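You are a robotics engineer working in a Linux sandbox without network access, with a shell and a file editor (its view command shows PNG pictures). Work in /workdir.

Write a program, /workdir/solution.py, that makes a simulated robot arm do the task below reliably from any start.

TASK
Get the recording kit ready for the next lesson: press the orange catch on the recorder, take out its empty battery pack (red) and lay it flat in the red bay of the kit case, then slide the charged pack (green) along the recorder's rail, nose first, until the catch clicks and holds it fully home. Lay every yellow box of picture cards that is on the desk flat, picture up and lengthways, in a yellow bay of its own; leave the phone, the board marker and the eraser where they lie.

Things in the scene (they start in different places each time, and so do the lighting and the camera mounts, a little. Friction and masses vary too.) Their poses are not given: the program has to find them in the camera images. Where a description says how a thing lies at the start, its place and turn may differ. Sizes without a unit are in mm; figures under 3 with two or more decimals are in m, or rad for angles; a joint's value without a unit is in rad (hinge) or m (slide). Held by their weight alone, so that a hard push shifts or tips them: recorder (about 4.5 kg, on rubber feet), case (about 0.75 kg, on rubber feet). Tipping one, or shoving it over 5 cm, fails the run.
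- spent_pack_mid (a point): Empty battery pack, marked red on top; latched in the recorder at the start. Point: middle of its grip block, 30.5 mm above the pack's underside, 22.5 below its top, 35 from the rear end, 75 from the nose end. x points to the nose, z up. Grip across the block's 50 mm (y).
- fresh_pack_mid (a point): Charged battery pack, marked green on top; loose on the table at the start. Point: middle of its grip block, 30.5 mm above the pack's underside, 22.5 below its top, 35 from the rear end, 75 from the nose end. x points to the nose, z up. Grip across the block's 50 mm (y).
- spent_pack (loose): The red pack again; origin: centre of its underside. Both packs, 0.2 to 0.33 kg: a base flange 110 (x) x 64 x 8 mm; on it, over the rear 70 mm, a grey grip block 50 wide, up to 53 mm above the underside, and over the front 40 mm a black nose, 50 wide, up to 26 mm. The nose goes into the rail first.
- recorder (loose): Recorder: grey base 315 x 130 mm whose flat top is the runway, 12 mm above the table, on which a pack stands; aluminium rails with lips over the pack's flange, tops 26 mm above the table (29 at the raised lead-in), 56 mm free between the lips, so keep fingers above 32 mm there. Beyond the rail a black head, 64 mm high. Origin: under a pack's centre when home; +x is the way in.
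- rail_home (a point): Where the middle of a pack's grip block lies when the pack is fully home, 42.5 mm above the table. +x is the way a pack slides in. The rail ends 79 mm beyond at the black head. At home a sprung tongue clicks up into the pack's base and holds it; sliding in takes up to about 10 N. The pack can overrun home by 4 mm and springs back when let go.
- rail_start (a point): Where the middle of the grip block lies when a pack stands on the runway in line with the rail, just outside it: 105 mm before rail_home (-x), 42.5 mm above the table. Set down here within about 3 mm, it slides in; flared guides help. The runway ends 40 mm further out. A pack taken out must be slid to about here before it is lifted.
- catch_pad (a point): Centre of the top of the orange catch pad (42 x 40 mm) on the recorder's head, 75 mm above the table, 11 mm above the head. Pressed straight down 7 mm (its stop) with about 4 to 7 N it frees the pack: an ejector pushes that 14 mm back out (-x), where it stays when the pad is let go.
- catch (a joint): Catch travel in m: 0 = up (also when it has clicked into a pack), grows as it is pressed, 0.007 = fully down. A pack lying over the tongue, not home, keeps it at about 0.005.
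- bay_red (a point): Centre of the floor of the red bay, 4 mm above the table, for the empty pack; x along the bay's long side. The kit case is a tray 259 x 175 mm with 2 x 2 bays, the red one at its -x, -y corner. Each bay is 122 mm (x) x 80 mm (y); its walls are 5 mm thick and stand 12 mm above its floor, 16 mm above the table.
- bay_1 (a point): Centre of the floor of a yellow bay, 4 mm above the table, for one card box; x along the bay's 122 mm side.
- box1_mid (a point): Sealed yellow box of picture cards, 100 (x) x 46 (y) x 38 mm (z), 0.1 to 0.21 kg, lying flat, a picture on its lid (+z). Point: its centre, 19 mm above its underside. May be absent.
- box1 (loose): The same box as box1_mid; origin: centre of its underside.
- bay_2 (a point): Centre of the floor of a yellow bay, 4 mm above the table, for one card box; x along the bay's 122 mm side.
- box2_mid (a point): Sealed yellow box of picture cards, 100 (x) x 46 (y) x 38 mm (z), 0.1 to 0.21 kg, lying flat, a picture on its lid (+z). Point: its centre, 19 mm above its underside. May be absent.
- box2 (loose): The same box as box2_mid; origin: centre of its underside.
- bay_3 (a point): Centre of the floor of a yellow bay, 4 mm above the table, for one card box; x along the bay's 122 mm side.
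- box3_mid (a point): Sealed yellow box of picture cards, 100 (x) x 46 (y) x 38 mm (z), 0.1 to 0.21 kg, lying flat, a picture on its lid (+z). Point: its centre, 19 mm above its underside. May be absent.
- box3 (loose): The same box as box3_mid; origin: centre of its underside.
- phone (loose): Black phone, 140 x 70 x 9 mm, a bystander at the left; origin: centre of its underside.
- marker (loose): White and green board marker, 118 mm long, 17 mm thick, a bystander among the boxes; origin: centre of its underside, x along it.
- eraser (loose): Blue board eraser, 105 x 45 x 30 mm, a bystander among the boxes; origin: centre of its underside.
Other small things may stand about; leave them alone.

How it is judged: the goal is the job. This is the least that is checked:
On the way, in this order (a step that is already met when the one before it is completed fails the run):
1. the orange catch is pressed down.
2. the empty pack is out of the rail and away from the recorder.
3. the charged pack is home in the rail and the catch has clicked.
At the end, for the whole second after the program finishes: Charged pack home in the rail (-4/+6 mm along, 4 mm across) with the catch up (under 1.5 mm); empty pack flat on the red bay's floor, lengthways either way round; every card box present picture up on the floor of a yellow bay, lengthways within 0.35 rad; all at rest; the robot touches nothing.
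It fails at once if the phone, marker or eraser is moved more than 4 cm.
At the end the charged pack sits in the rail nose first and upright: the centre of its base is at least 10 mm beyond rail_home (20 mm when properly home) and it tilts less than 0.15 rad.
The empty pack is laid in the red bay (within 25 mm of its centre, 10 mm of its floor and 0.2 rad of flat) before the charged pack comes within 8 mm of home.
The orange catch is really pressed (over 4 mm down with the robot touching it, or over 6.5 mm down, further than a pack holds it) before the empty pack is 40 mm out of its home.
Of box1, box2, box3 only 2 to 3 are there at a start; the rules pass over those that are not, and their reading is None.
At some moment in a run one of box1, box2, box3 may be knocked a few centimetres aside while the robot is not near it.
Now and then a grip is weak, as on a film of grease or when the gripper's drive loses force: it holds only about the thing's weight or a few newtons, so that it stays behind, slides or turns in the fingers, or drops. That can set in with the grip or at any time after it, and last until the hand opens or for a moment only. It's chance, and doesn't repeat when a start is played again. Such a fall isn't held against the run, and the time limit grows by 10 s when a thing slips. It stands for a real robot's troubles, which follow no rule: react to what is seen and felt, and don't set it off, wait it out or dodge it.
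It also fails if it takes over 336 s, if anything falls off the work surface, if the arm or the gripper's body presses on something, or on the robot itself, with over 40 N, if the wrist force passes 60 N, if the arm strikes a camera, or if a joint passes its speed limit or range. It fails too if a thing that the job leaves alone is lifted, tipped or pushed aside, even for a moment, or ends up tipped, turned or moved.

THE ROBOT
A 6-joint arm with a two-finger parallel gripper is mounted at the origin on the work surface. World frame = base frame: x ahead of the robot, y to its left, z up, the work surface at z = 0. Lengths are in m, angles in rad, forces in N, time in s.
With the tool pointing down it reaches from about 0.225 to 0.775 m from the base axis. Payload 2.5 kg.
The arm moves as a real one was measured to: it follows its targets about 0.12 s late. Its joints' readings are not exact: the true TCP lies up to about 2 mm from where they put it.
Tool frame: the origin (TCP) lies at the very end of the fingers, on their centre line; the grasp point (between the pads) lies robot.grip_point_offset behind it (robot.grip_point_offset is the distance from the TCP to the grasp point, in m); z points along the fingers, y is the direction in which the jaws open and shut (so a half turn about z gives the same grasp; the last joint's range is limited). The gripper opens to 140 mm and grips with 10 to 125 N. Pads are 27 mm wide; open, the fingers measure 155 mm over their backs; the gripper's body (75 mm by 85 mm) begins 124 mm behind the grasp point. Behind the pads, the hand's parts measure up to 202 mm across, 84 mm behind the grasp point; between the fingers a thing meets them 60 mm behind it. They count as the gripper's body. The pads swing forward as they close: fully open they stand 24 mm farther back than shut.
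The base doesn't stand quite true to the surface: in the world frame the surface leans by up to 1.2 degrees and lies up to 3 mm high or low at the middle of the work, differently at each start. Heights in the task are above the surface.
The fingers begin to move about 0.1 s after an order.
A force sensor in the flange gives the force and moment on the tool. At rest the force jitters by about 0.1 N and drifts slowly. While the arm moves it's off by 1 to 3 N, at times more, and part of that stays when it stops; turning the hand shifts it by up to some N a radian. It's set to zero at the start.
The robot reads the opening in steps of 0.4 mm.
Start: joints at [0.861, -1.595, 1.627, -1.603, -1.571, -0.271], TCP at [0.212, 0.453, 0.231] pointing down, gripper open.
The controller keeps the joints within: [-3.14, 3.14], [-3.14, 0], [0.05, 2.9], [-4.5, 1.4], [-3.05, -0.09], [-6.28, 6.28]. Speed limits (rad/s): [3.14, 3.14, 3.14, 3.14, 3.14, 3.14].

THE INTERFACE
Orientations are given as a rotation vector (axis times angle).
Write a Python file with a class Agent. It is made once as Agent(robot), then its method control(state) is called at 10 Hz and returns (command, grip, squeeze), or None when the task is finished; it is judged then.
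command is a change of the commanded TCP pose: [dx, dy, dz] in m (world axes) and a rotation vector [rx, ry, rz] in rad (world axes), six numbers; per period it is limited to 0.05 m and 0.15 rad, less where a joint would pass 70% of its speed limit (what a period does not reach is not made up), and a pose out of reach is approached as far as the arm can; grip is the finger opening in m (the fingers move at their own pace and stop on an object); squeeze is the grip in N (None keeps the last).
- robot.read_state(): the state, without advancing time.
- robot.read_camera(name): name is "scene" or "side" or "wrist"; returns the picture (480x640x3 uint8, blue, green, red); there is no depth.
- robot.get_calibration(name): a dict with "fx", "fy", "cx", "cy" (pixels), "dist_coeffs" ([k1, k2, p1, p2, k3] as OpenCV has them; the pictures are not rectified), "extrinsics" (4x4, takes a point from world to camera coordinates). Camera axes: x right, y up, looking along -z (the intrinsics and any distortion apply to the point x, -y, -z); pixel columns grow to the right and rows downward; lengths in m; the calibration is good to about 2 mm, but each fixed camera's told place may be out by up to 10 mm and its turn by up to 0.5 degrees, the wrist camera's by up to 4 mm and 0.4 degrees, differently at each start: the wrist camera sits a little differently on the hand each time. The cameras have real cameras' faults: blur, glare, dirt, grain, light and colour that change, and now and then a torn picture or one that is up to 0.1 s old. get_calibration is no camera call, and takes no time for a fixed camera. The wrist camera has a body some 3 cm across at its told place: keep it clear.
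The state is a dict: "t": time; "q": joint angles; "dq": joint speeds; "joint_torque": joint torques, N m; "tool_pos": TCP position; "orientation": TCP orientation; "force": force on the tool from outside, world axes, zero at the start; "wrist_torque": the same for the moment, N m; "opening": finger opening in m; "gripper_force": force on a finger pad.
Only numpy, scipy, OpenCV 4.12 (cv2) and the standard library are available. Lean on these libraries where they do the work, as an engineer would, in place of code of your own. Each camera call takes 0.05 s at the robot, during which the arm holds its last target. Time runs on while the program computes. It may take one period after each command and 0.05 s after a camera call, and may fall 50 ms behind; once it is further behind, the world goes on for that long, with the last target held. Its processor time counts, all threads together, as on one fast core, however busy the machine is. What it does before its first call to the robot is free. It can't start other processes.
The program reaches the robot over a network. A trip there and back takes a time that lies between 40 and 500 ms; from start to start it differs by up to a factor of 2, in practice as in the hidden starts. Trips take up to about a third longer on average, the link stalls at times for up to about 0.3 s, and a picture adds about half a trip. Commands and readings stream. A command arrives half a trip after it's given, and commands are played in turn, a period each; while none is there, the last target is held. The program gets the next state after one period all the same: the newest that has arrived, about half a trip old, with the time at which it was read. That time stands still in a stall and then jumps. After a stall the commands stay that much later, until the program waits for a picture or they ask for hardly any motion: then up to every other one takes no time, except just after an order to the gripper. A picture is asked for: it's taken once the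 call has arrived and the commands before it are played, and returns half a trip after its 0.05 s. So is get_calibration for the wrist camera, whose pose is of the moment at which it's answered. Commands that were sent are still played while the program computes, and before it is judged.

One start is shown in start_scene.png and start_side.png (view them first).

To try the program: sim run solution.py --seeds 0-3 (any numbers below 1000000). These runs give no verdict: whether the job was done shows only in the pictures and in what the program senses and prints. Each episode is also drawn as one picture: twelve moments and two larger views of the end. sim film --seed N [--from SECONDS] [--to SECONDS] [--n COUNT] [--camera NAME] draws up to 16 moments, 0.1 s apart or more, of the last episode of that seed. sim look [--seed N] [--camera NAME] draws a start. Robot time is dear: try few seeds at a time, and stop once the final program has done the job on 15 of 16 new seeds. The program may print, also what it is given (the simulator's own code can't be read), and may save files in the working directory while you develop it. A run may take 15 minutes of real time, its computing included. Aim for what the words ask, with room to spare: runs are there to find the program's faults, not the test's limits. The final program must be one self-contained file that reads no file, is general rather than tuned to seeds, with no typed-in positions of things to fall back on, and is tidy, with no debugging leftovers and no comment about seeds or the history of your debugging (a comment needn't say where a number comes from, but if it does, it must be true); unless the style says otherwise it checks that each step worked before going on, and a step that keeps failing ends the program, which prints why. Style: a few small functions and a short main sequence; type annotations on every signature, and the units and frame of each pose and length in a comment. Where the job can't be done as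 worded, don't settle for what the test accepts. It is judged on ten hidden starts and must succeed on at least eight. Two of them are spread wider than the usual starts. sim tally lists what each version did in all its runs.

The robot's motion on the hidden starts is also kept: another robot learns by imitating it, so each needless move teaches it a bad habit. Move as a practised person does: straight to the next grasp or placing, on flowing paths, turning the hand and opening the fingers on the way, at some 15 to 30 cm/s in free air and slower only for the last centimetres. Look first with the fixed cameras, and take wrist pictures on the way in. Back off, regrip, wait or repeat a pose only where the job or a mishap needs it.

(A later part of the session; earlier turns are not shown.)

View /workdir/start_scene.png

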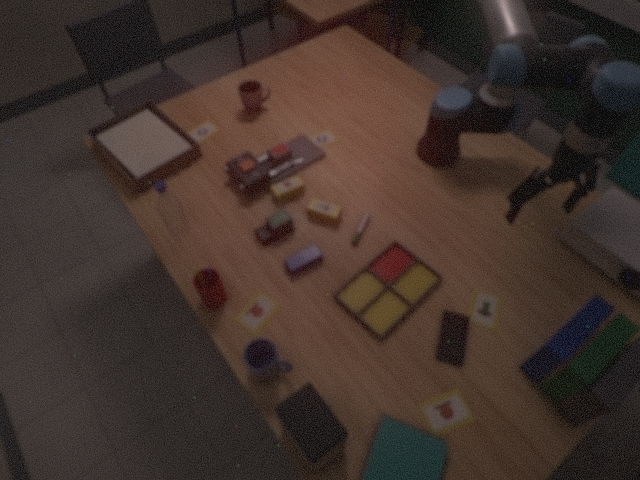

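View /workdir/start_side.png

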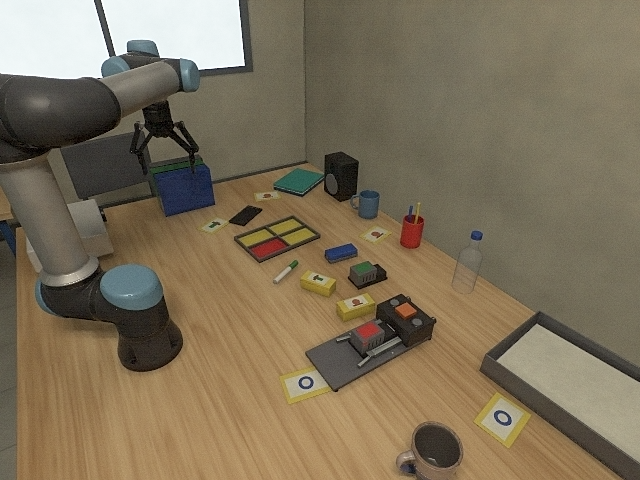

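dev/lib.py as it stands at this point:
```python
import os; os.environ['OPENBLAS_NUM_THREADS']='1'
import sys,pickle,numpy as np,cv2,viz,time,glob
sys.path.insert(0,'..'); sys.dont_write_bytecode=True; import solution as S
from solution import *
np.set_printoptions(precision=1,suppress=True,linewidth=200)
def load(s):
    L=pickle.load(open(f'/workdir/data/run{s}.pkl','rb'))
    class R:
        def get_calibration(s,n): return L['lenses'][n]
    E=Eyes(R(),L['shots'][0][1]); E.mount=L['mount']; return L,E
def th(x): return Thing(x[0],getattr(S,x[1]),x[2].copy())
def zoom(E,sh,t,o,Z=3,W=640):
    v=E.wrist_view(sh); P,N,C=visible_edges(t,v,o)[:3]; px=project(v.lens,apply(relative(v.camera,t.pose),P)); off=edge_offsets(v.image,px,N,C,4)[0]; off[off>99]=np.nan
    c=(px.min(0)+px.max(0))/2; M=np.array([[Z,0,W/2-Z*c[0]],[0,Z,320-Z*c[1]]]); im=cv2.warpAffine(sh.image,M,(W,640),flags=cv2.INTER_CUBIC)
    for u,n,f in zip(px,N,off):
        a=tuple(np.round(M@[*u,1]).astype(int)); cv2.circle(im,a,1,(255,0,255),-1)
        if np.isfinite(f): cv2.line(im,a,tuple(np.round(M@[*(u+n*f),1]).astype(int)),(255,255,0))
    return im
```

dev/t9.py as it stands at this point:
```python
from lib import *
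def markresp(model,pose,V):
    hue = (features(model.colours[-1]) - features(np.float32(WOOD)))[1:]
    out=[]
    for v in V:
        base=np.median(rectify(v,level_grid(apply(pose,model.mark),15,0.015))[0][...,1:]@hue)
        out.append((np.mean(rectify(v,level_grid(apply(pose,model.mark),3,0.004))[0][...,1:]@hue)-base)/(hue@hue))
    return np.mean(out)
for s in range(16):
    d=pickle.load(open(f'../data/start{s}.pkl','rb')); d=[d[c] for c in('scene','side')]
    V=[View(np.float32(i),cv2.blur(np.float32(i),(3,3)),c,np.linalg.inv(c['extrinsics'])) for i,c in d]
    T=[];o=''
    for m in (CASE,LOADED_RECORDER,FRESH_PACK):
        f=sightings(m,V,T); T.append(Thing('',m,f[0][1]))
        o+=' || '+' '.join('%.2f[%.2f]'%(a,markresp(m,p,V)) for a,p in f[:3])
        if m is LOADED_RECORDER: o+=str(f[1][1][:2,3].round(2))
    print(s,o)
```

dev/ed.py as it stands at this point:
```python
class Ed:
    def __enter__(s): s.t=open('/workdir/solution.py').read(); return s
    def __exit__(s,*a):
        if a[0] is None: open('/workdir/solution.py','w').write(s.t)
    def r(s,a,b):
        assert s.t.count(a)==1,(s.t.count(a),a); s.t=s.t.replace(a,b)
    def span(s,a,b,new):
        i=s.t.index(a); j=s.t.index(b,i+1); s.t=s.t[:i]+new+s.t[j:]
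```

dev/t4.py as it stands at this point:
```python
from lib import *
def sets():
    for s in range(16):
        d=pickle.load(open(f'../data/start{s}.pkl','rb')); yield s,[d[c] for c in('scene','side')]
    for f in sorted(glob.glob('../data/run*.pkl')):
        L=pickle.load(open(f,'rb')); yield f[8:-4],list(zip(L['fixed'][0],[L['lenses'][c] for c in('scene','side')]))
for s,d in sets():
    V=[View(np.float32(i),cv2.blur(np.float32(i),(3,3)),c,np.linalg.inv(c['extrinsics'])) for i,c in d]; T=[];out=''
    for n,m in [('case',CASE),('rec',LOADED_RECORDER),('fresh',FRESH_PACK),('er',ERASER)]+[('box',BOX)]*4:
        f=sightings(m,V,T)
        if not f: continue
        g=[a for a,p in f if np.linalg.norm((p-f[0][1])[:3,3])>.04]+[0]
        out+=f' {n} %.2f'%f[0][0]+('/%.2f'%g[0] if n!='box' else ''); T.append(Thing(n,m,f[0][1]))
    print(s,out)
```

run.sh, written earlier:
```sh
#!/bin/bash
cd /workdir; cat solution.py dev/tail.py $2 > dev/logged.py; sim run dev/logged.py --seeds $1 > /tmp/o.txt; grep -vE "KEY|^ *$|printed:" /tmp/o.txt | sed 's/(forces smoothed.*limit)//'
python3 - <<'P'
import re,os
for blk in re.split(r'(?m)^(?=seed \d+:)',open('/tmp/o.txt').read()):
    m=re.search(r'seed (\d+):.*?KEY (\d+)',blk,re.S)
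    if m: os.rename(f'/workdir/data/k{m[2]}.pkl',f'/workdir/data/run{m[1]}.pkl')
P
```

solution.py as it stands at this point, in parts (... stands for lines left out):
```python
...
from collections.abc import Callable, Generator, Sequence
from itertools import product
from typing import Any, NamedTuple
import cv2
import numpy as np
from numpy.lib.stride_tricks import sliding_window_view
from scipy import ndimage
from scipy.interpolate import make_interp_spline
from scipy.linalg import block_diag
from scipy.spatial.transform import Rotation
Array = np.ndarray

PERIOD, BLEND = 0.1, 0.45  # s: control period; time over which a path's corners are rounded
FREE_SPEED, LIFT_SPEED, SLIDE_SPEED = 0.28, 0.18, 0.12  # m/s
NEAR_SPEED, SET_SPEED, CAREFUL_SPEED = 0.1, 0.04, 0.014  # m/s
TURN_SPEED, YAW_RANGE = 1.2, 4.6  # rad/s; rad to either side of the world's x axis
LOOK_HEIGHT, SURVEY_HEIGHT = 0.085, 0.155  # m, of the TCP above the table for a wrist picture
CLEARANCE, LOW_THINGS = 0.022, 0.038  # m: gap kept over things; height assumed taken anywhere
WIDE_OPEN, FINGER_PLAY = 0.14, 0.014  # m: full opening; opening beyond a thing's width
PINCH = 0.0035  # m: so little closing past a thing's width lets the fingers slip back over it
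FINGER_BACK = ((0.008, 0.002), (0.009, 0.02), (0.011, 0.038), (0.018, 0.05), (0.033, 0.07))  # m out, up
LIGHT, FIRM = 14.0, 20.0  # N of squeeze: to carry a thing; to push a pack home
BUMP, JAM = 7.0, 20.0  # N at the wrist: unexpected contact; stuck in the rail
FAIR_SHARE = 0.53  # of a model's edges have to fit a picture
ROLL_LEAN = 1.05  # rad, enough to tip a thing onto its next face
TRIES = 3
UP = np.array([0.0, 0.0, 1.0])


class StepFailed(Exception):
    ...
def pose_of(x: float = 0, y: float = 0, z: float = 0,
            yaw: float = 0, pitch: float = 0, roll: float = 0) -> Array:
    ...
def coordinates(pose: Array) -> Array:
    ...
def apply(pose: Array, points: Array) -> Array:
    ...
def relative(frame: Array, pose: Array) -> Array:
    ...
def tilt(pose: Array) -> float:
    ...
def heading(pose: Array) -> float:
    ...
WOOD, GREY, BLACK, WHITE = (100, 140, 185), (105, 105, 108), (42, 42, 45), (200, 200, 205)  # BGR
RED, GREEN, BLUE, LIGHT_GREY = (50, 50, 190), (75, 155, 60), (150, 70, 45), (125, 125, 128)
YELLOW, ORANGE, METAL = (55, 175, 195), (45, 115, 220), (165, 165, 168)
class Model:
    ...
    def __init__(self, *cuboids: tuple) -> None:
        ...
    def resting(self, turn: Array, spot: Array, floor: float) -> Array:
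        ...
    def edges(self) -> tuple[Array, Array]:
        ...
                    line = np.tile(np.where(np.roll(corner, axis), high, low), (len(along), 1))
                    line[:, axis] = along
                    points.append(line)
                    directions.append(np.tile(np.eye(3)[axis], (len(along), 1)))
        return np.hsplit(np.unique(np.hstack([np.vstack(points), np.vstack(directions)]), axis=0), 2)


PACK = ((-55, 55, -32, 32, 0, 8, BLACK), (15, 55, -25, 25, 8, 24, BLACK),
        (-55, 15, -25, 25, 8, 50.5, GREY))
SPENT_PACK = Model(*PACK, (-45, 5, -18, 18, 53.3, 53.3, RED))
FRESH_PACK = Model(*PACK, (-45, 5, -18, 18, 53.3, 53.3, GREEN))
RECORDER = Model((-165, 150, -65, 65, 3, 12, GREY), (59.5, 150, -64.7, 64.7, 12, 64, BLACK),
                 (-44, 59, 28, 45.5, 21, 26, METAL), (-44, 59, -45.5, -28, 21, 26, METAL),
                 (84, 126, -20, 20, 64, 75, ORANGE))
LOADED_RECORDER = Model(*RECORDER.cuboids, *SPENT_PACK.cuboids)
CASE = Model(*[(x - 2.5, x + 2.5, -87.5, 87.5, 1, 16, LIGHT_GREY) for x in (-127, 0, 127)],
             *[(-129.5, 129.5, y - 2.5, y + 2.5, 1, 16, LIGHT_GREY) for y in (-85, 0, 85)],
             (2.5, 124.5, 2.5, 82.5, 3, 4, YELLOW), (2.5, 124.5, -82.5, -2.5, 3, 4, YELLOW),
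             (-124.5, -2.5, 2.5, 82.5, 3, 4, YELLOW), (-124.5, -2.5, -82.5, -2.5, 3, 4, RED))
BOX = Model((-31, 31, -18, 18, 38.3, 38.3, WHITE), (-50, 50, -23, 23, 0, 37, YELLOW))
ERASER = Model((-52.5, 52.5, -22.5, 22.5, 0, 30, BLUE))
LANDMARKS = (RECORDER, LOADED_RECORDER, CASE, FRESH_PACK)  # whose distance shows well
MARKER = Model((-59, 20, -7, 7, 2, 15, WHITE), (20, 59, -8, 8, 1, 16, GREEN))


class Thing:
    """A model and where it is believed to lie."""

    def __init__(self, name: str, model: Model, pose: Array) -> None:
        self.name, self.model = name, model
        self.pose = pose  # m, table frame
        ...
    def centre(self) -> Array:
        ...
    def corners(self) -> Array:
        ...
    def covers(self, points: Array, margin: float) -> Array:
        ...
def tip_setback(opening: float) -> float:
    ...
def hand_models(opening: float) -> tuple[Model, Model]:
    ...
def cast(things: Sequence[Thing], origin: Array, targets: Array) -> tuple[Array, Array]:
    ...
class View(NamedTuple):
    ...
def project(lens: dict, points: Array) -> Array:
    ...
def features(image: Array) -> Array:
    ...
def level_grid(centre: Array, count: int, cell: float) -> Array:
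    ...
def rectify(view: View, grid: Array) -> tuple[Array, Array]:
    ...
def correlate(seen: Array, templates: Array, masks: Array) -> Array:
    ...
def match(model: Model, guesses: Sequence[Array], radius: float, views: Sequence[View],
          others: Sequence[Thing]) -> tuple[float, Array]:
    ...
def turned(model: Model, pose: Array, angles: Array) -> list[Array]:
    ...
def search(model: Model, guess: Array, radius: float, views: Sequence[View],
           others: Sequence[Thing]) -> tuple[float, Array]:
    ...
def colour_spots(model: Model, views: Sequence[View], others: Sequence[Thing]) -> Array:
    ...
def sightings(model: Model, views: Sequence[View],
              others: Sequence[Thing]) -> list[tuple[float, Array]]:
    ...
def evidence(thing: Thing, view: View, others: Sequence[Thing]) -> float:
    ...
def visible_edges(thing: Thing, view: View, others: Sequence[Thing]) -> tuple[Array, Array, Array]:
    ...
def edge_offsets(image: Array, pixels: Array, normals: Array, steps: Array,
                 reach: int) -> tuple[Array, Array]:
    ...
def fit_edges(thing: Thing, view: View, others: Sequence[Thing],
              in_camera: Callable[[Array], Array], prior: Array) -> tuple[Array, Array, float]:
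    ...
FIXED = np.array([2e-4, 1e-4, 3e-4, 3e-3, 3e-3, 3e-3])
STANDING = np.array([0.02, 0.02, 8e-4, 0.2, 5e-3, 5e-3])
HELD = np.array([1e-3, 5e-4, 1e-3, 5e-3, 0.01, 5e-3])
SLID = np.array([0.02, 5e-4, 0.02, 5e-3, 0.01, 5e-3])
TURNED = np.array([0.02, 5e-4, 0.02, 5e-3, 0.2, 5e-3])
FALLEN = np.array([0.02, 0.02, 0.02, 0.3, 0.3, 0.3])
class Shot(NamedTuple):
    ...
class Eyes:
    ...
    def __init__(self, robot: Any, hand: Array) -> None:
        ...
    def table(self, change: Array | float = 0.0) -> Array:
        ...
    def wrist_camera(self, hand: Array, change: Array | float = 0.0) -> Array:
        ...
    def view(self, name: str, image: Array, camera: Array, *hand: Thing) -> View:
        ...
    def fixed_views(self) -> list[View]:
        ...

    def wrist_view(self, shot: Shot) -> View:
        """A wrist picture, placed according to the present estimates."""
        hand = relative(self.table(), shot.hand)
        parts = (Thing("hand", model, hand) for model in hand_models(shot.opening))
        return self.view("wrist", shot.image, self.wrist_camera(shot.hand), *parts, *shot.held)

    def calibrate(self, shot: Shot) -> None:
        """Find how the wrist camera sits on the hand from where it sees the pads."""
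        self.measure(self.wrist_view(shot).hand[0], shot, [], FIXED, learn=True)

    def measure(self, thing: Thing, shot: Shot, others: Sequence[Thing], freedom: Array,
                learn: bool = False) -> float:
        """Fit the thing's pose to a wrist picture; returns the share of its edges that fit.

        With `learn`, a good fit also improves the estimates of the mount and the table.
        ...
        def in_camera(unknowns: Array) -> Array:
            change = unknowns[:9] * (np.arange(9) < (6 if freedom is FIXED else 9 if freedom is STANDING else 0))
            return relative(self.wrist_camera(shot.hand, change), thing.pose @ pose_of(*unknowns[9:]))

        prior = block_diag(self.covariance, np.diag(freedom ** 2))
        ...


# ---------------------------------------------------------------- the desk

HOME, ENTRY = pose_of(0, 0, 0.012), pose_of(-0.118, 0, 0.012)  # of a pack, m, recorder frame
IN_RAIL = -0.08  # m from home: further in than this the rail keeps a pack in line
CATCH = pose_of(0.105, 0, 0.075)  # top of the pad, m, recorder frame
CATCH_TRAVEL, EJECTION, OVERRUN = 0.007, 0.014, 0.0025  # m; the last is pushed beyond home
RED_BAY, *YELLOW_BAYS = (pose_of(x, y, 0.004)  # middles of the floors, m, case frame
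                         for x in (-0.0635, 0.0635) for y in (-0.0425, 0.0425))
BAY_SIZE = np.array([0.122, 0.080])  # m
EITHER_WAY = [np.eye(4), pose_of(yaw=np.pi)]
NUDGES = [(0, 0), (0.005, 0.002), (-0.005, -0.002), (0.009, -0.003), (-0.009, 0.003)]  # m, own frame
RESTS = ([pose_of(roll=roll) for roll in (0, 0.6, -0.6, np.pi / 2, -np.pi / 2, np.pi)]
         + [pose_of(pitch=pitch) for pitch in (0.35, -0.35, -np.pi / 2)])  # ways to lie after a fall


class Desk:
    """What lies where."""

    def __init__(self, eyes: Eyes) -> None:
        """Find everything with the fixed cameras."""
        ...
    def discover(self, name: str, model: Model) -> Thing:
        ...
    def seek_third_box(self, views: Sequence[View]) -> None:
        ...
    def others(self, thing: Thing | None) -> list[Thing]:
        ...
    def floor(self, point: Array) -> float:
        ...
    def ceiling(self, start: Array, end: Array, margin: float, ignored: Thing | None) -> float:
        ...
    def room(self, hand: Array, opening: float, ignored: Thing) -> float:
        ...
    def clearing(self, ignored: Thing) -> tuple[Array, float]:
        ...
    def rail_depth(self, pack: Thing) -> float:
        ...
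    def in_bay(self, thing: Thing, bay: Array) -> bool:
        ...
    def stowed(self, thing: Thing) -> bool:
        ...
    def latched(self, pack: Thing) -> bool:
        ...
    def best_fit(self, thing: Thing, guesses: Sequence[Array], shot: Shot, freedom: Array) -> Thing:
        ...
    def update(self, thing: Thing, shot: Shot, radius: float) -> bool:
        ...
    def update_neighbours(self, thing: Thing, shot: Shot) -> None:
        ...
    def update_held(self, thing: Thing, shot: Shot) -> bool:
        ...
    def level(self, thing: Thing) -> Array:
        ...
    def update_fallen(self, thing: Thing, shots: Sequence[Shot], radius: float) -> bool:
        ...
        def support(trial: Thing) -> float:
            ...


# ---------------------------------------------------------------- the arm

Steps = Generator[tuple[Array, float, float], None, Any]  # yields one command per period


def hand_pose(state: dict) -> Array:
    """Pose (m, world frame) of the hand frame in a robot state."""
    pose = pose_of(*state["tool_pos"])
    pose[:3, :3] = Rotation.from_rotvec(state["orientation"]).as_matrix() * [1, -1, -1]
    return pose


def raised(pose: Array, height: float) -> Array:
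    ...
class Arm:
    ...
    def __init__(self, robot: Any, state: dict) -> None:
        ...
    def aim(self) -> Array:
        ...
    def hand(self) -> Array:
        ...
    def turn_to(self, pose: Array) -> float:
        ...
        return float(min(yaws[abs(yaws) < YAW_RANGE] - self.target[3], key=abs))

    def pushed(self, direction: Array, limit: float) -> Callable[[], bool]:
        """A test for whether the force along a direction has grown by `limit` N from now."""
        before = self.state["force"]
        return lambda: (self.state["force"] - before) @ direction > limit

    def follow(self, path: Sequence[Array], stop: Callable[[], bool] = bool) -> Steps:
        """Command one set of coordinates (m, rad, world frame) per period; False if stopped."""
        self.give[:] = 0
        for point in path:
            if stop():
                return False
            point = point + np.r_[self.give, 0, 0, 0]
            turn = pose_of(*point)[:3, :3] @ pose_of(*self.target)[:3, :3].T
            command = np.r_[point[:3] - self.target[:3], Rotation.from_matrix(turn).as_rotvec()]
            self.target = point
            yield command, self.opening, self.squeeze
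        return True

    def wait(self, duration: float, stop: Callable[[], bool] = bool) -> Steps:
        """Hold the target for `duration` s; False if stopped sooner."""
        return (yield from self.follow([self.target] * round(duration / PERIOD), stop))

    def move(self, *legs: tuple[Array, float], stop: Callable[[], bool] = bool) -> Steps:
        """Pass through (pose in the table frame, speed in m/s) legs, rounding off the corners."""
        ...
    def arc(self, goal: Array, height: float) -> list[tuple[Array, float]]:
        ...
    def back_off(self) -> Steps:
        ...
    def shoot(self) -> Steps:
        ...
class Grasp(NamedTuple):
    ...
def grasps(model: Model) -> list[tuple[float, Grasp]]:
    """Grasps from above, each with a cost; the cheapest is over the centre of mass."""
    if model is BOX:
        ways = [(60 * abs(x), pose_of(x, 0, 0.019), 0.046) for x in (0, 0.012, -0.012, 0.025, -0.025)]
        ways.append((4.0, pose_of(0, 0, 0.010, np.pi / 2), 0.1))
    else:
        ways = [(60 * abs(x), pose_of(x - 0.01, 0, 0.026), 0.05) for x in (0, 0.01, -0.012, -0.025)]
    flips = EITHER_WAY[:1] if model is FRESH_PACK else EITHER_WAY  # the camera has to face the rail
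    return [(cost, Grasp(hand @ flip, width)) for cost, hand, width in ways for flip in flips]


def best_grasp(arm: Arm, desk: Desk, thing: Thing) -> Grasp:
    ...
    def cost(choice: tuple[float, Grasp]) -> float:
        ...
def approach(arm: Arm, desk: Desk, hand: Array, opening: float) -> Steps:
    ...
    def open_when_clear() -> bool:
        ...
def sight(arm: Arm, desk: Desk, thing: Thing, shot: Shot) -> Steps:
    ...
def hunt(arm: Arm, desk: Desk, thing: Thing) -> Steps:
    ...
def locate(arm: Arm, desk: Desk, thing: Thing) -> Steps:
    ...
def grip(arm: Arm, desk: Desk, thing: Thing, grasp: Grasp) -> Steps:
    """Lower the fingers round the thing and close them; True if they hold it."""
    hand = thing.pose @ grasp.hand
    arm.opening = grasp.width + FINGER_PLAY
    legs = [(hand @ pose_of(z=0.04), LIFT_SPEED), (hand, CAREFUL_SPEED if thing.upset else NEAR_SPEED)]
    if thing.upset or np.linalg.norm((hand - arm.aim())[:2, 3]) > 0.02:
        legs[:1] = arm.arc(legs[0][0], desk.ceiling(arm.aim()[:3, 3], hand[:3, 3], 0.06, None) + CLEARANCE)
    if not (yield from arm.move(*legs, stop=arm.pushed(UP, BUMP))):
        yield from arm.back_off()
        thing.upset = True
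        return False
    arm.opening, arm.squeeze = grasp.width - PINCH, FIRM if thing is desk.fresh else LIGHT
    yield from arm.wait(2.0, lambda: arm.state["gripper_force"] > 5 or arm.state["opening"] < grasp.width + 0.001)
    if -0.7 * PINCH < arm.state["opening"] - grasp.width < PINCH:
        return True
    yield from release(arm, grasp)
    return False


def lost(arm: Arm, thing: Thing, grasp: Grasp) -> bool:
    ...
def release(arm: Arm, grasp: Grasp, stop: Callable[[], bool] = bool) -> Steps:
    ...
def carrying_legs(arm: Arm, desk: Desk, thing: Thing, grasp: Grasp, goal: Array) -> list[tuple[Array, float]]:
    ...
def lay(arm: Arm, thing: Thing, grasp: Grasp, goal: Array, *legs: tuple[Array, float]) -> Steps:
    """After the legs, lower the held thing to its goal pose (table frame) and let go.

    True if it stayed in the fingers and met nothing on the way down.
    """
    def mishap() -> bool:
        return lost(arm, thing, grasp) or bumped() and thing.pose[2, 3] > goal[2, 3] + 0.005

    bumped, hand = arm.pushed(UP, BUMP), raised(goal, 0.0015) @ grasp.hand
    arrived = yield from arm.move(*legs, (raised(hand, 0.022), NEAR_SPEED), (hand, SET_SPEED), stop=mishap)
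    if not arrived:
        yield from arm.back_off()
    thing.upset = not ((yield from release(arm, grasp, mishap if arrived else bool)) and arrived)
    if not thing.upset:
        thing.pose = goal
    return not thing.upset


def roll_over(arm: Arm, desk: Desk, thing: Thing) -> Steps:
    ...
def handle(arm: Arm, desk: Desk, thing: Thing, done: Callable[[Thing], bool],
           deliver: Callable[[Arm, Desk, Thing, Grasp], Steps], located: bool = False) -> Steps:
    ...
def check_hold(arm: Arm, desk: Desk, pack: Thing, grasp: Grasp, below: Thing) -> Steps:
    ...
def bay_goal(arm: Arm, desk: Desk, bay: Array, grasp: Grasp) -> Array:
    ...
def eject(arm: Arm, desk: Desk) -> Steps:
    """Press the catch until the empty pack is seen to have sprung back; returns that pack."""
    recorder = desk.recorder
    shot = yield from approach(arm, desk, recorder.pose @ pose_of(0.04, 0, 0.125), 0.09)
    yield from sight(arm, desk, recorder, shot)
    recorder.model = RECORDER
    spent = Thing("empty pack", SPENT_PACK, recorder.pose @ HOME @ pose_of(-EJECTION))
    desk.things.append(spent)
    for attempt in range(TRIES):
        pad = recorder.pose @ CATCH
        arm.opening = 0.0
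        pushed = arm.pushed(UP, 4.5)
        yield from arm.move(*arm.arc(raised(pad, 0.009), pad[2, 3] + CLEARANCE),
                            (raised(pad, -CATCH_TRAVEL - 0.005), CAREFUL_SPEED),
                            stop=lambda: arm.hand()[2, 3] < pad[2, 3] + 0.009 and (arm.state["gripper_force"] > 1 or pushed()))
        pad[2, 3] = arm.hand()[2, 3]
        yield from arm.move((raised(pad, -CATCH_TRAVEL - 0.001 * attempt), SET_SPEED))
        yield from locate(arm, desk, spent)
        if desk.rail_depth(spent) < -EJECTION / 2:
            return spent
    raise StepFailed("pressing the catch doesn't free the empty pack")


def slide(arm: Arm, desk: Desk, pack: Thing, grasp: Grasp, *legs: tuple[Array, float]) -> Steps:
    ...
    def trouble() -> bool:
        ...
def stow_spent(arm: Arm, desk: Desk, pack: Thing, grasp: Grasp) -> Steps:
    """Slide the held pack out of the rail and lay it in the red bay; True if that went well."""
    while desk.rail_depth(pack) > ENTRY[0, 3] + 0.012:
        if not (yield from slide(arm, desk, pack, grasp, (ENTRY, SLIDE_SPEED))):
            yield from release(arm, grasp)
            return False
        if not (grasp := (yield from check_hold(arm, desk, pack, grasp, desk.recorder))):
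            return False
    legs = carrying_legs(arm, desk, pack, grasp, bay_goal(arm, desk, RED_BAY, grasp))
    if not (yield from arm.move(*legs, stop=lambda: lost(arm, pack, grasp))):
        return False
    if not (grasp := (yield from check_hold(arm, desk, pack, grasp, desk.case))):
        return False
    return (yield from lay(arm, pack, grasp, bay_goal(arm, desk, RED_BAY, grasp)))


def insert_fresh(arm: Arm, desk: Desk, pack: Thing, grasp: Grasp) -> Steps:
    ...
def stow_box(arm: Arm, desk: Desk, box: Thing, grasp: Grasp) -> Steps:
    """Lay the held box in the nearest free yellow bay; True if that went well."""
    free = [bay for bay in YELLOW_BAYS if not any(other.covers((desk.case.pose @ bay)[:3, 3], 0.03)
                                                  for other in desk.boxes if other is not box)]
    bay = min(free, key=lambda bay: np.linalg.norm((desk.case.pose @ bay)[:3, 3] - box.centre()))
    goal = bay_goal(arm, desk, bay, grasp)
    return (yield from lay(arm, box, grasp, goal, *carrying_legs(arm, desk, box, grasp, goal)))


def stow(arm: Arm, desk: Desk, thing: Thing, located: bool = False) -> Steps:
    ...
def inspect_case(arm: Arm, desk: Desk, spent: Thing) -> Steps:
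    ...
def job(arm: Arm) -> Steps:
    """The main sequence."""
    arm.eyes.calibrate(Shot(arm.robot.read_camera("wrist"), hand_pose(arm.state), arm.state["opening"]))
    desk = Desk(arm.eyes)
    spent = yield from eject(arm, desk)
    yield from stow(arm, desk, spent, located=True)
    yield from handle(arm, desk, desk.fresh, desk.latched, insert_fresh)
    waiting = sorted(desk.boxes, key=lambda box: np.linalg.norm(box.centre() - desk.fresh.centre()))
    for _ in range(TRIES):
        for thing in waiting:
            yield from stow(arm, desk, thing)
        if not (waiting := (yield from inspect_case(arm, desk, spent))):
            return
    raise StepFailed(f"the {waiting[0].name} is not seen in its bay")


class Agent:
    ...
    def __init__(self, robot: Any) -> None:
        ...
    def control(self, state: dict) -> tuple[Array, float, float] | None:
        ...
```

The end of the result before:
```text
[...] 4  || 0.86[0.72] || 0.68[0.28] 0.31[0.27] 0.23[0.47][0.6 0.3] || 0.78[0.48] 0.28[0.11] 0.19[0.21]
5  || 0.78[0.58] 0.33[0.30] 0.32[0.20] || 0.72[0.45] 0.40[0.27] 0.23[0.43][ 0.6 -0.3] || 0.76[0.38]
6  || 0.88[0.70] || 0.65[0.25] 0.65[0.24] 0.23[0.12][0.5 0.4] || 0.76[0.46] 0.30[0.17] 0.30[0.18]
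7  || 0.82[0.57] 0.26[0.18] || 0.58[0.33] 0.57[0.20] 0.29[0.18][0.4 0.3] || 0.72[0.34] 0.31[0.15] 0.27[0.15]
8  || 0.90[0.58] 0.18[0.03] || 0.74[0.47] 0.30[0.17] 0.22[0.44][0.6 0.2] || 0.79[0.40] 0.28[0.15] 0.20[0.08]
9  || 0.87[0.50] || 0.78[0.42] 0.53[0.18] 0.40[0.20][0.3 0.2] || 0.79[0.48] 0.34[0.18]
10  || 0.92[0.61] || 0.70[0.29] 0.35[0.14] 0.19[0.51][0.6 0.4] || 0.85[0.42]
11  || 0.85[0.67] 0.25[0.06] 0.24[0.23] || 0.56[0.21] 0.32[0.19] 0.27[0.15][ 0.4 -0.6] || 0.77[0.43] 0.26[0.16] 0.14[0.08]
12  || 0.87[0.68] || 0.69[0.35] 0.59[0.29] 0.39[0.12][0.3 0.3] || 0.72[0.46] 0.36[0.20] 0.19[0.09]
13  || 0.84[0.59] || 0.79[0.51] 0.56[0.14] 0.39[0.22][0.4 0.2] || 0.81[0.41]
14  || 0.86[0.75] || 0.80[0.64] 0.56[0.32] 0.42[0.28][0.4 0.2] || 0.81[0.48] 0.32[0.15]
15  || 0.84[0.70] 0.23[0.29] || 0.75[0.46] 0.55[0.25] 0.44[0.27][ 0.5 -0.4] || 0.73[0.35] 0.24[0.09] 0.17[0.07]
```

```bash
cd /workdir/dev && cat > t10.py <<'E'
from lib import *
ims=[]
for s in (7,12,15):
    d=pickle.load(open(f'../data/start{s}.pkl','rb')); d=[d[c] for c in('scene','side')]
    V=[View(np.float32(i),cv2.blur(np.float32(i),(3,3)),c,np.linalg.inv(c['extrinsics'])) for i,c in d]
    T=[Thing('c',CASE,sightings(CASE,V,[])[0][1])]
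    f=sightings(LOADED_RECORDER,V,T); row=[]
    for v in V:
        im=np.uint8(v.image)
        for u in project(v.lens,apply(relative(v.camera,f[1][1]),LOADED_RECORDER.corners)): cv2.circle(im,tuple(u.astype(int)),1,(255,0,255),-1)
        row.append(im)
    ims.append(np.hstack(row))
cv2.imwrite('/tmp/a.png',np.vstack(ims))
E
python3 t10.py
```

View /tmp/a.png

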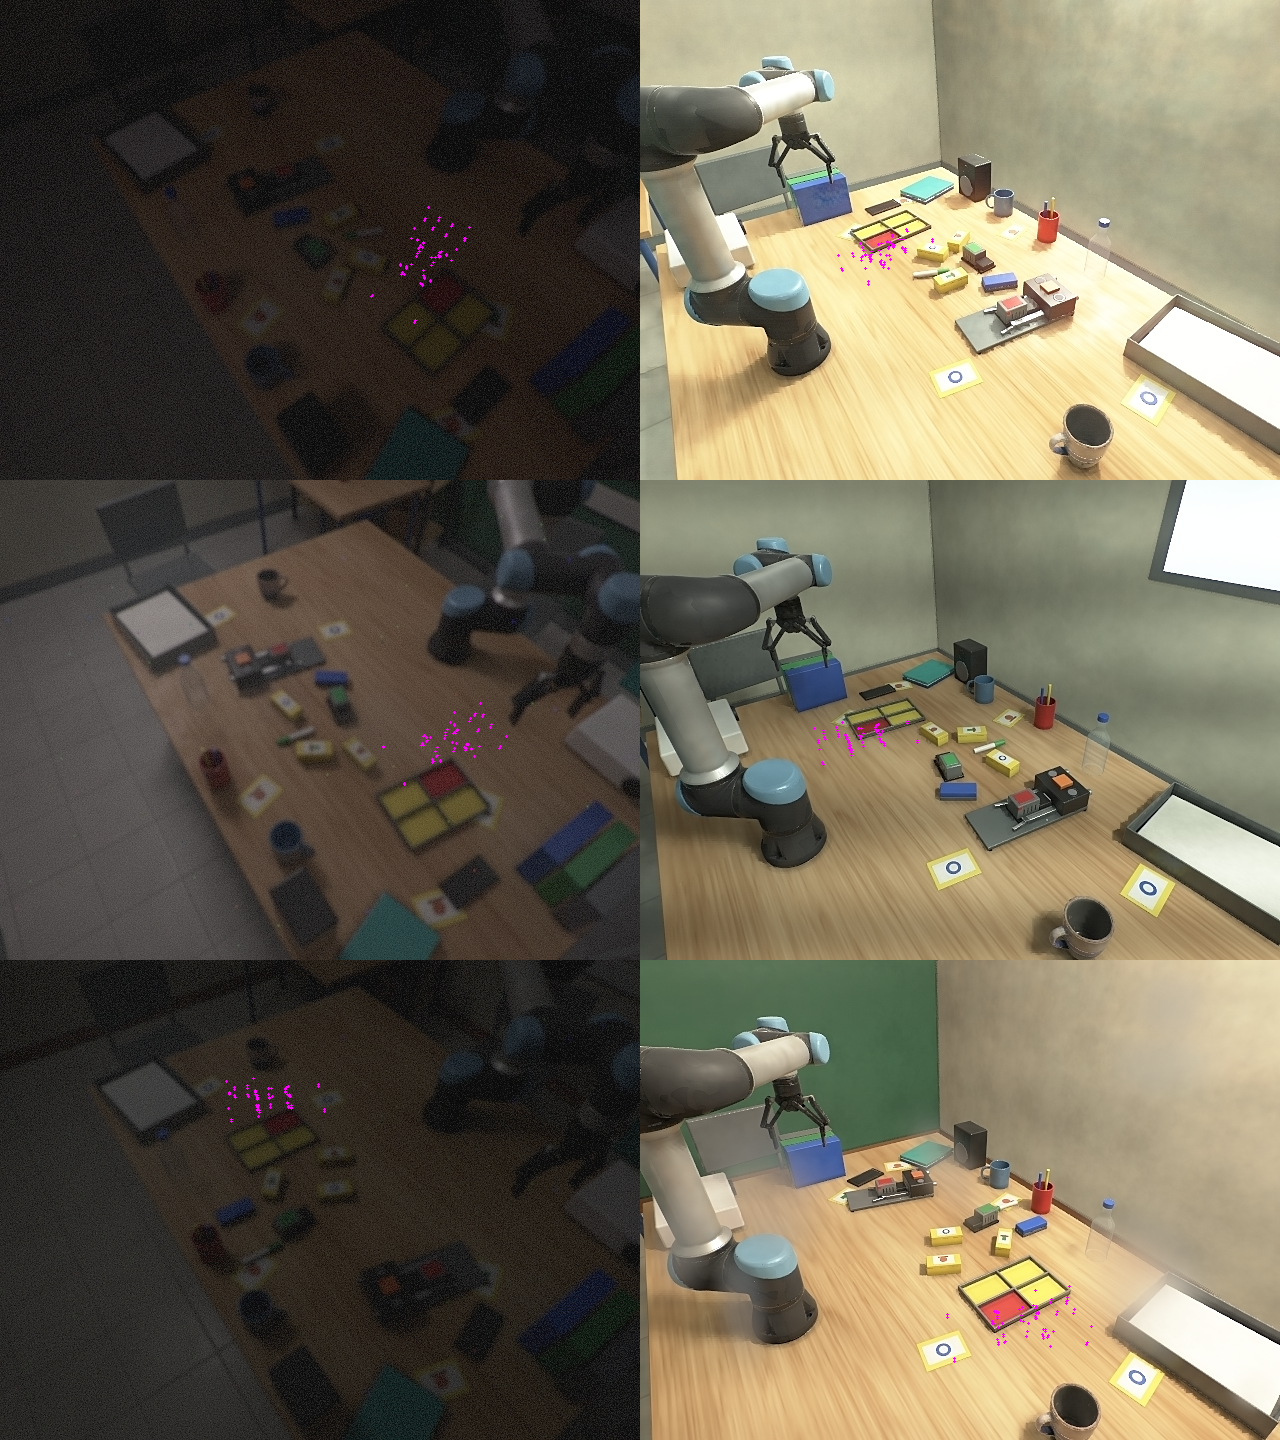

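```bash
cd /workdir/dev && cat > t9.py <<'E'
from lib import *
for s in range(16):
    d=pickle.load(open(f'../data/start{s}.pkl','rb')); d=[d[c] for c in('scene','side')]
    V=[View(np.float32(i),cv2.blur(np.float32(i),(3,3)),c,np.linalg.inv(c['extrinsics'])) for i,c in d]
    T=[];o=''
    for m in (CASE,LOADED_RECORDER,FRESH_PACK,ERASER,BOX,BOX,BOX,BOX,MARKER):
        f=sightings(m,V,T)
        if not f: continue
        o+=' |'+' '.join('%.2f[%.1f]'%(a,np.mean([evidence(Thing('',m,p),v,T) for v in V])) for a,p in f[:2 if m in(LOADED_RECORDER,ERASER,MARKER) else 1])
        if f[0][0]>.48: T.append(Thing('',m,f[0][1]))
    print(s,o)
E
python3 t9.py
```

```text
0  |0.91[15.0] |0.73[7.3] 0.25[4.6] |0.82[7.4] |0.80[10.5] 0.36[5.7] |0.74[3.8] |0.74[4.0] |0.33[1.7] |0.33[1.7] |0.25[0.6] 0.25[0.6]
1  |0.88[15.0] |0.79[9.1] 0.61[5.5] |0.74[7.3] |0.76[11.7] 0.46[10.8] |0.59[3.2] |0.58[3.0] |0.54[2.9] |0.33[1.5] |0.45[1.8] 0.23[0.6]
2  |0.85[13.7] |0.64[6.5] 0.53[6.3] |0.65[5.3] |0.76[10.6] 0.35[3.0] |0.72[4.0] |0.70[4.0] |0.66[3.9] |0.26[0.8] |0.71[1.6] 0.23[0.7]
3  |0.83[12.3] |0.63[7.1] 0.51[5.7] |0.60[5.4] |0.73[8.6] 0.49[15.7] |0.64[3.8] |0.59[3.7] |0.58[3.5] |0.32[1.1] |0.55[1.6] 0.26[0.7]
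4  |0.86[14.8] |0.68[6.9] 0.31[5.5] |0.78[7.1] |0.75[10.0] 0.23[6.9] |0.71[4.1] |0.69[3.3] |0.41[1.4] |0.41[1.4] |0.31[0.8]
5  |0.78[11.9] |0.72[7.6] 0.40[5.1] |0.76[5.4] |0.62[8.4] 0.27[7.6] |0.71[3.8] |0.68[4.0] |0.35[1.5] |0.35[1.5] |0.74[2.6] 0.24[0.7]
6  |0.88[14.6] |0.65[6.6] 0.65[6.6] |0.76[7.0] |0.70[9.3] 0.22[4.2] |0.73[4.3] |0.72[4.3] |0.68[4.3] |0.31[1.7] |0.73[2.9] 0.34[1.0]
7  |0.82[12.0] |0.58[6.5] 0.57[5.6] |0.72[6.1] |0.74[8.5] 0.31[2.7] |0.73[4.0] |0.68[3.6] |0.66[3.5] |0.32[1.7] |0.71[2.6] 0.28[0.6]
8  |0.90[13.2] |0.74[8.0] 0.30[5.3] |0.79[6.2] |0.75[9.7] 0.47[11.6] |0.62[3.3] |0.61[3.2] |0.26[1.7] |0.26[1.7] |0.35[0.6] 0.33[1.1]
9  |0.87[11.6] |0.78[7.7] 0.53[5.3] |0.79[7.5] |0.73[9.1] 0.30[8.5] |0.71[3.3] |0.61[3.3] |0.27[1.7] |0.27[1.7] |0.75[2.8] 0.39[0.8]
10  |0.92[13.6] |0.70[6.7] 0.35[4.8] |0.85[6.7] |0.75[9.3] 0.28[6.6] |0.69[3.9] |0.65[3.3] |0.27[1.4] |0.27[1.4]
11  |0.85[13.4] |0.56[6.1] 0.32[5.1] |0.77[6.8] |0.67[10.9] 0.63[13.0] |0.70[3.4] |0.68[4.4] |0.65[3.8] |0.28[1.2] |0.65[2.0] 0.32[1.3]
12  |0.87[13.5] |0.69[7.3] 0.59[6.2] |0.72[6.6] |0.77[10.1] 0.56[13.0] |0.65[4.0] |0.61[4.0] |0.57[3.3] |0.25[1.1] |0.68[2.6] 0.28[0.8]
13  |0.84[13.2] |0.79[8.1] 0.56[5.4] |0.81[6.4] |0.83[9.4] 0.44[5.0] |0.76[4.2] |0.72[3.4] |0.26[1.3] |0.26[1.3] |0.72[2.3] 0.39[0.6]
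14  |0.86[13.8] |0.80[9.2] 0.56[6.2] |0.81[6.7] |0.82[10.7] 0.44[13.4] |0.70[3.9] |0.64[2.8] |0.39[1.3] |0.39[1.3] |0.63[2.4] 0.30[1.0]
15  |0.84[13.5] |0.75[7.8] 0.55[5.6] |0.73[6.5] |0.75[10.1] |0.67[3.8] |0.61[3.1] |0.57[2.9] |0.29[1.1] |0.68[1.9] 0.22[0.7]
```

```bash
cd /workdir/dev && python3 - <<'E'
from ed import Ed
with Ed() as e:
    e.r('''    found = [search(model, pose_of(*(spot - model.mark)), 0.03, views, others)
''','''    smaller = [thing for thing in others if thing.model is not CASE]  # the case would match by itself
    found = [search(model, pose_of(*(spot - model.mark)), 0.03, views, smaller)
''')
E
python3 t4.py
```

```text
0  case 0.91/0.00 rec 0.73/0.25 fresh 0.82/0.29 er 0.80/0.36 box 0.74 box 0.74 box 0.33 box 0.27
1  case 0.88/0.00 rec 0.79/0.44 fresh 0.74/0.32 er 0.76/0.46 box 0.59 box 0.58 box 0.54 box 0.33
2  case 0.85/0.00 rec 0.64/0.27 fresh 0.65/0.23 er 0.76/0.35 box 0.72 box 0.70 box 0.66 box 0.26
3  case 0.83/0.30 rec 0.63/0.27 fresh 0.60/0.23 er 0.73/0.49 box 0.65 box 0.59 box 0.58 box 0.32
4  case 0.86/0.00 rec 0.68/0.31 fresh 0.78/0.28 er 0.75/0.23 box 0.71 box 0.69 box 0.41 box 0.24
5  case 0.78/0.33 rec 0.72/0.40 fresh 0.76/0.00 er 0.62/0.27 box 0.71 box 0.68 box 0.35 box 0.44
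6  case 0.88/0.00 rec 0.65/0.23 fresh 0.76/0.30 er 0.70/0.22 box 0.73 box 0.72 box 0.68 box 0.31
7  case 0.82/0.26 rec 0.58/0.29 fresh 0.72/0.31 er 0.74/0.31 box 0.73 box 0.68 box 0.66 box 0.32
8  case 0.90/0.18 rec 0.74/0.30 fresh 0.79/0.28 er 0.75/0.47 box 0.62 box 0.61 box 0.26 box 0.24
9  case 0.87/0.00 rec 0.78/0.40 fresh 0.79/0.34 er 0.73/0.30 box 0.71 box 0.61 box 0.27 box 0.25
10  case 0.92/0.00 rec 0.70/0.35 fresh 0.85/0.00 er 0.75/0.28 box 0.69 box 0.65 box 0.27 box 0.43
11  case 0.85/0.25 rec 0.56/0.32 fresh 0.77/0.26 er 0.67/0.63 box 0.70 box 0.68 box 0.65 box 0.28
12  case 0.87/0.00 rec 0.69/0.39 fresh 0.72/0.36 er 0.77/0.56 box 0.65 box 0.61 box 0.57 box 0.25
13  case 0.84/0.00 rec 0.79/0.39 fresh 0.81/0.00 er 0.83/0.44 box 0.76 box 0.72 box 0.26 box 0.17
14  case 0.86/0.00 rec 0.80/0.42 fresh 0.81/0.32 er 0.82/0.44 box 0.70 box 0.64 box 0.39 box 0.26
15  case 0.84/0.23 rec 0.75/0.44 fresh 0.73/0.24 er 0.75/0.00 box 0.67 box 0.61 box 0.57 box 0.29
run0  case 0.91/0.00 rec 0.73/0.24 fresh 0.81/0.29 er 0.80/0.36 box 0.74 box 0.74 box 0.32 box 0.28
run1  case 0.88/0.00 rec 0.79/0.44 fresh 0.75/0.33 er 0.75/0.44 box 0.58 box 0.58 box 0.54 box 0.32
run10  case 0.92/0.00 rec 0.70/0.34 fresh 0.84/0.20 er 0.75/0.28 box 0.69 box 0.65 box 0.42 box 0.27
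run11  case 0.86/0.25 rec 0.59/0.32 fresh 0.76/0.23 er 0.66/0.63 box 0.68 box 0.65 box 0.62 box 0.27
run12  case 0.87/0.00 rec 0.69/0.38 fresh 0.72/0.36 er 0.76/0.56 box 0.66 box 0.61 box 0.56 box 0.27
run13  case 0.84/0.00 rec 0.79/0.38 fresh 0.81/0.00 er 0.83/0.44 box 0.76 box 0.72 box 0.27 box 0.17
run14  case 0.86/0.00 rec 0.81/0.43 fresh 0.81/0.32 er 0.81/0.44 box 0.69 box 0.63 box 0.27 box 0.22
run15  case 0.84/0.23 rec 0.75/0.44 fresh 0.74/0.26 er 0.74/0.50 box 0.67 box 0.61 box 0.57 box 0.24
run2  case 0.85/0.00 rec 0.65/0.27 fresh 0.65/0.23 er 0.76/0.35 box 0.72 box 0.70 box 0.66 box 0.25
run3  case 0.83/0.30 rec 0.64/0.27 fresh 0.61/0.24 er 0.73/0.50 box 0.64 box 0.58 box 0.55 box 0.32
run4  case 0.86/0.00 rec 0.68/0.32 fresh 0.78/0.28 er 0.75/0.25 box 0.71 box 0.67 box 0.41 box 0.25
run5  case 0.79/0.34 rec 0.72/0.41 fresh 0.77/0.00 er 0.63/0.27 box 0.71 box 0.67 box 0.30 box 0.33
run6  case 0.87/0.00 rec 0.65/0.23 fresh 0.76/0.31 er 0.70/0.21 box 0.72 box 0.72 box 0.69 box 0.28
run7  case 0.81/0.26 rec 0.57/0.30 fresh 0.70/0.30 er 0.73/0.30 box 0.73 box 0.67 box 0.66 box 0.27
run8  case 0.90/0.18 rec 0.74/0.30 fresh 0.79/0.28 er 0.75/0.47 box 0.62 box 0.61 box 0.35 box 0.26
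run9  case 0.87/0.00 rec 0.78/0.40 fresh 0.79/0.34 er 0.73/0.29 box 0.71 box 0.62 box 0.28 box 0.23
```

```bash
cd /workdir/dev && python3 - <<'E'
from ed import Ed
with Ed() as e:
    e.r('''            change = unknowns[:9] * (np.arange(9) < (6 if freedom is FIXED else 9 if freedom is STANDING else 0))
            return relative(self.wrist_camera(shot.hand, change), thing.pose @ pose_of(*unknowns[9:]))

''','''            camera = self.wrist_camera(shot.hand, unknowns[:9] * involved)
            return relative(camera, thing.pose @ pose_of(*unknowns[9:]))

        # The pads tell of the mount; a standing thing tells of the mount and the table.
        involved = np.repeat([freedom is FIXED or freedom is STANDING, freedom is STANDING], [6, 3])
''')
    e.r('''    def calibrate(self, shot: Shot) -> None:
        """Find how the wrist camera sits on the hand from where it sees the pads."""
        self.measure(self.wrist_view(shot).hand[0], shot, [], FIXED, learn=True)
''','''    def calibrate(self, hand: Array, opening: float) -> None:
        """Refine the told mount from how the pads look; hand pose in the world frame, opening in m."""
        for _ in range(TRIES):
            shot = Shot(self.robot.read_camera("wrist"), hand, opening)
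            if self.measure(self.wrist_view(shot).hand[0], shot, [], FIXED, learn=True) >= FAIR_SHARE:
                return
''')
    e.r('''arm.eyes.calibrate(Shot(arm.robot.read_camera("wrist"), hand_pose(arm.state), arm.state["opening"]))''','''arm.eyes.calibrate(hand_pose(arm.state), arm.state["opening"])''')
    e.r('''    yield from arm.wait(2.0, lambda: arm.state["gripper_force"] > 5 or arm.state["opening"] < grasp.width + 0.001)
''','''    yield from arm.wait(2.0, lambda: arm.state["gripper_force"] > TOUCH
                        or arm.state["opening"] < grasp.width + 0.001)
''')
    e.r('''BUMP, JAM = 7.0, 20.0  # N at the wrist: unexpected contact; stuck in the rail''','''TOUCH, BUMP, JAM = 4.5, 7.0, 20.0  # N: expected contact; unexpected contact; stuck in the rail''')
    e.span('''    recorder = desk.recorder
    shot = yield from approach(arm, desk, recorder.pose @ pose_of(0.04''','''        pad[2, 3] = arm.hand()[2, 3]''','''    def touching() -> bool:
        return arm.hand()[2, 3] < hover[2, 3] and (arm.state["gripper_force"] > 1 or pushed())

    recorder = desk.recorder
    shot = yield from approach(arm, desk, recorder.pose @ RECORDER_LOOKOUT, HALF_OPEN)
    yield from sight(arm, desk, recorder, shot)
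    recorder.model = RECORDER
    spent = Thing("empty pack", SPENT_PACK, recorder.pose @ HOME @ pose_of(-EJECTION))
    desk.things.append(spent)
    for attempt in range(TRIES):
        pad = recorder.pose @ CATCH
        hover, pushed = raised(pad, 0.009), arm.pushed(UP, TOUCH)
        arm.opening = 0.0
        yield from arm.move(*arm.arc(hover, pad[2, 3] + CLEARANCE),
                            (raised(pad, -CATCH_TRAVEL - 0.005), CAREFUL_SPEED), stop=touching)
''')
    e.r('''WIDE_OPEN, FINGER_PLAY = 0.14, 0.014  # m: full opening; opening beyond a thing's width
''','''WIDE_OPEN, HALF_OPEN = 0.14, 0.09  # m between the pads
FINGER_PLAY = 0.014  # m of opening beyond a thing's width
''')
    e.r('''CATCH_TRAVEL, EJECTION,''','''RECORDER_LOOKOUT = pose_of(0.04, 0, 0.125)  # of the hand on its way to the catch, m, recorder frame
CATCH_TRAVEL, EJECTION,''')
    e.r('''LANDMARKS = (RECORDER, LOADED_RECORDER, CASE, FRESH_PACK)  # whose distance shows well
''','')
    e.r('''(20, 59, -8, 8, 1, 16, GREEN))
''','''(20, 59, -8, 8, 1, 16, GREEN))
LANDMARKS = (RECORDER, LOADED_RECORDER, CASE, FRESH_PACK)  # whose distance shows well in a picture
''')
    e.r('''PACK = ((-55''','''# Tops with rounded edges are drawn a little low, where their outlines appear.
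PACK = ((-55''')
    e.r('''EITHER_WAY = [np.eye(4), pose_of(yaw=np.pi)]
NUDGES = [(0, 0), (0.005, 0.002), (-0.005, -0.002), (0.009, -0.003), (-0.009, 0.003)]  # m, own frame
RESTS = ([pose_of(roll=roll) for roll in (0, 0.6, -0.6, np.pi / 2, -np.pi / 2, np.pi)]
         + [pose_of(pitch=pitch) for pitch in (0.35, -0.35, -np.pi / 2)])  # ways to lie after a fall
''','''EITHER_WAY = [np.eye(4), pose_of(yaw=np.pi)]  # no turn or a half turn, own frame
# Shifts (x, y; m, own frame) from which an edge fit is started.
NUDGES = [(0, 0), (0.005, 0.002), (-0.005, -0.002), (0.009, -0.003), (-0.009, 0.003)]
# Ways to lie after a fall (rad, table frame).
RESTS = ([pose_of(roll=roll) for roll in (0, 0.6, -0.6, np.pi / 2, -np.pi / 2, np.pi)]
         + [pose_of(pitch=pitch) for pitch in (0.35, -0.35, -np.pi / 2)])
''')
    e.r('''FINGER_BACK = ((0.008, 0.002), (0.009, 0.02), (0.011, 0.038), (0.018, 0.05), (0.033, 0.07))  # m out, up
''','''# Outline of a finger's back: m out from the pad's face and m up, hand frame.
FINGER_BACK = ((0.008, 0.002), (0.009, 0.02), (0.011, 0.038), (0.018, 0.05), (0.033, 0.07))
''')
    e.t=e.t.replace('Callable[[], bool] = bool','Callable[[], bool] = never').replace('mishap if arrived else bool','mishap if arrived else never')
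    e.r('''def hand_pose(''','''def never() -> bool:
    """The stop test of a motion that always runs to its end."""
    return False


def hand_pose(''')
    e.r('''"""Grasps from above, each with a cost; the cheapest is over the centre of mass."""''','''"""Grasps from above (m, own frame), each with a cost; the cheapest is over the centre of mass."""''')
    e.r('''    while desk.rail_depth(pack) > ENTRY[0, 3] + 0.012:
        if not (yield from slide(arm, desk, pack, grasp, (ENTRY, SLIDE_SPEED))):
''','''    pulls = 0
    while desk.rail_depth(pack) > ENTRY[0, 3] + 0.012:
        pulls += 1
        if pulls > TRIES or not (yield from slide(arm, desk, pack, grasp, (ENTRY, SLIDE_SPEED))):
''')
    e.r('''    bay = min(free,''','''    if not free:
        raise StepFailed("no yellow bay is free")
    bay = min(free,''')
    e.r('''    waiting = sorted(desk.boxes, key=lambda box: np.linalg.norm(box.centre() - desk.fresh.centre()))
''','''    waiting = sorted(desk.boxes[:2], key=lambda box: np.linalg.norm(box.centre() - desk.fresh.centre()))
    waiting += desk.boxes[2:]  # the box that was seen least clearly comes last
''')
E
awk 'length>110{print FILENAME":"FNR": "length}' ../solution.py; ./run.sh 100-101
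```

```text
seed 100: ran (58.39 s, 1.75 s of it while the program computed)
  peaks : {'wrist_N': 11.88, 'joint_speed': 0.45}
    END home [-1.3 -0.   0. ] [    1.7     0.1 -3139.6] [0.9 0.6 2.1] [    0.3     1.  -3136.3] [ 1.4  0.  -6.3]
seed 101: ran (54.27 s, 1.67 s of it while the program computed)
  peaks : {'wrist_N': 40.47, 'joint_speed': 0.45}
    END home [-1.8  0.  -0. ] [ 0.3  0.8 -3.7] [ 0.9  1.8 -0.3] [ 1.6  0.7 -3.8]
    36.8 !FAIL lay
    36.8 !FAIL stow_box
seed 100 drawn, picture: /workdir/pics/film_44_100.png
seed 101 drawn, picture: /workdir/pics/film_44_101.png
2 run
```

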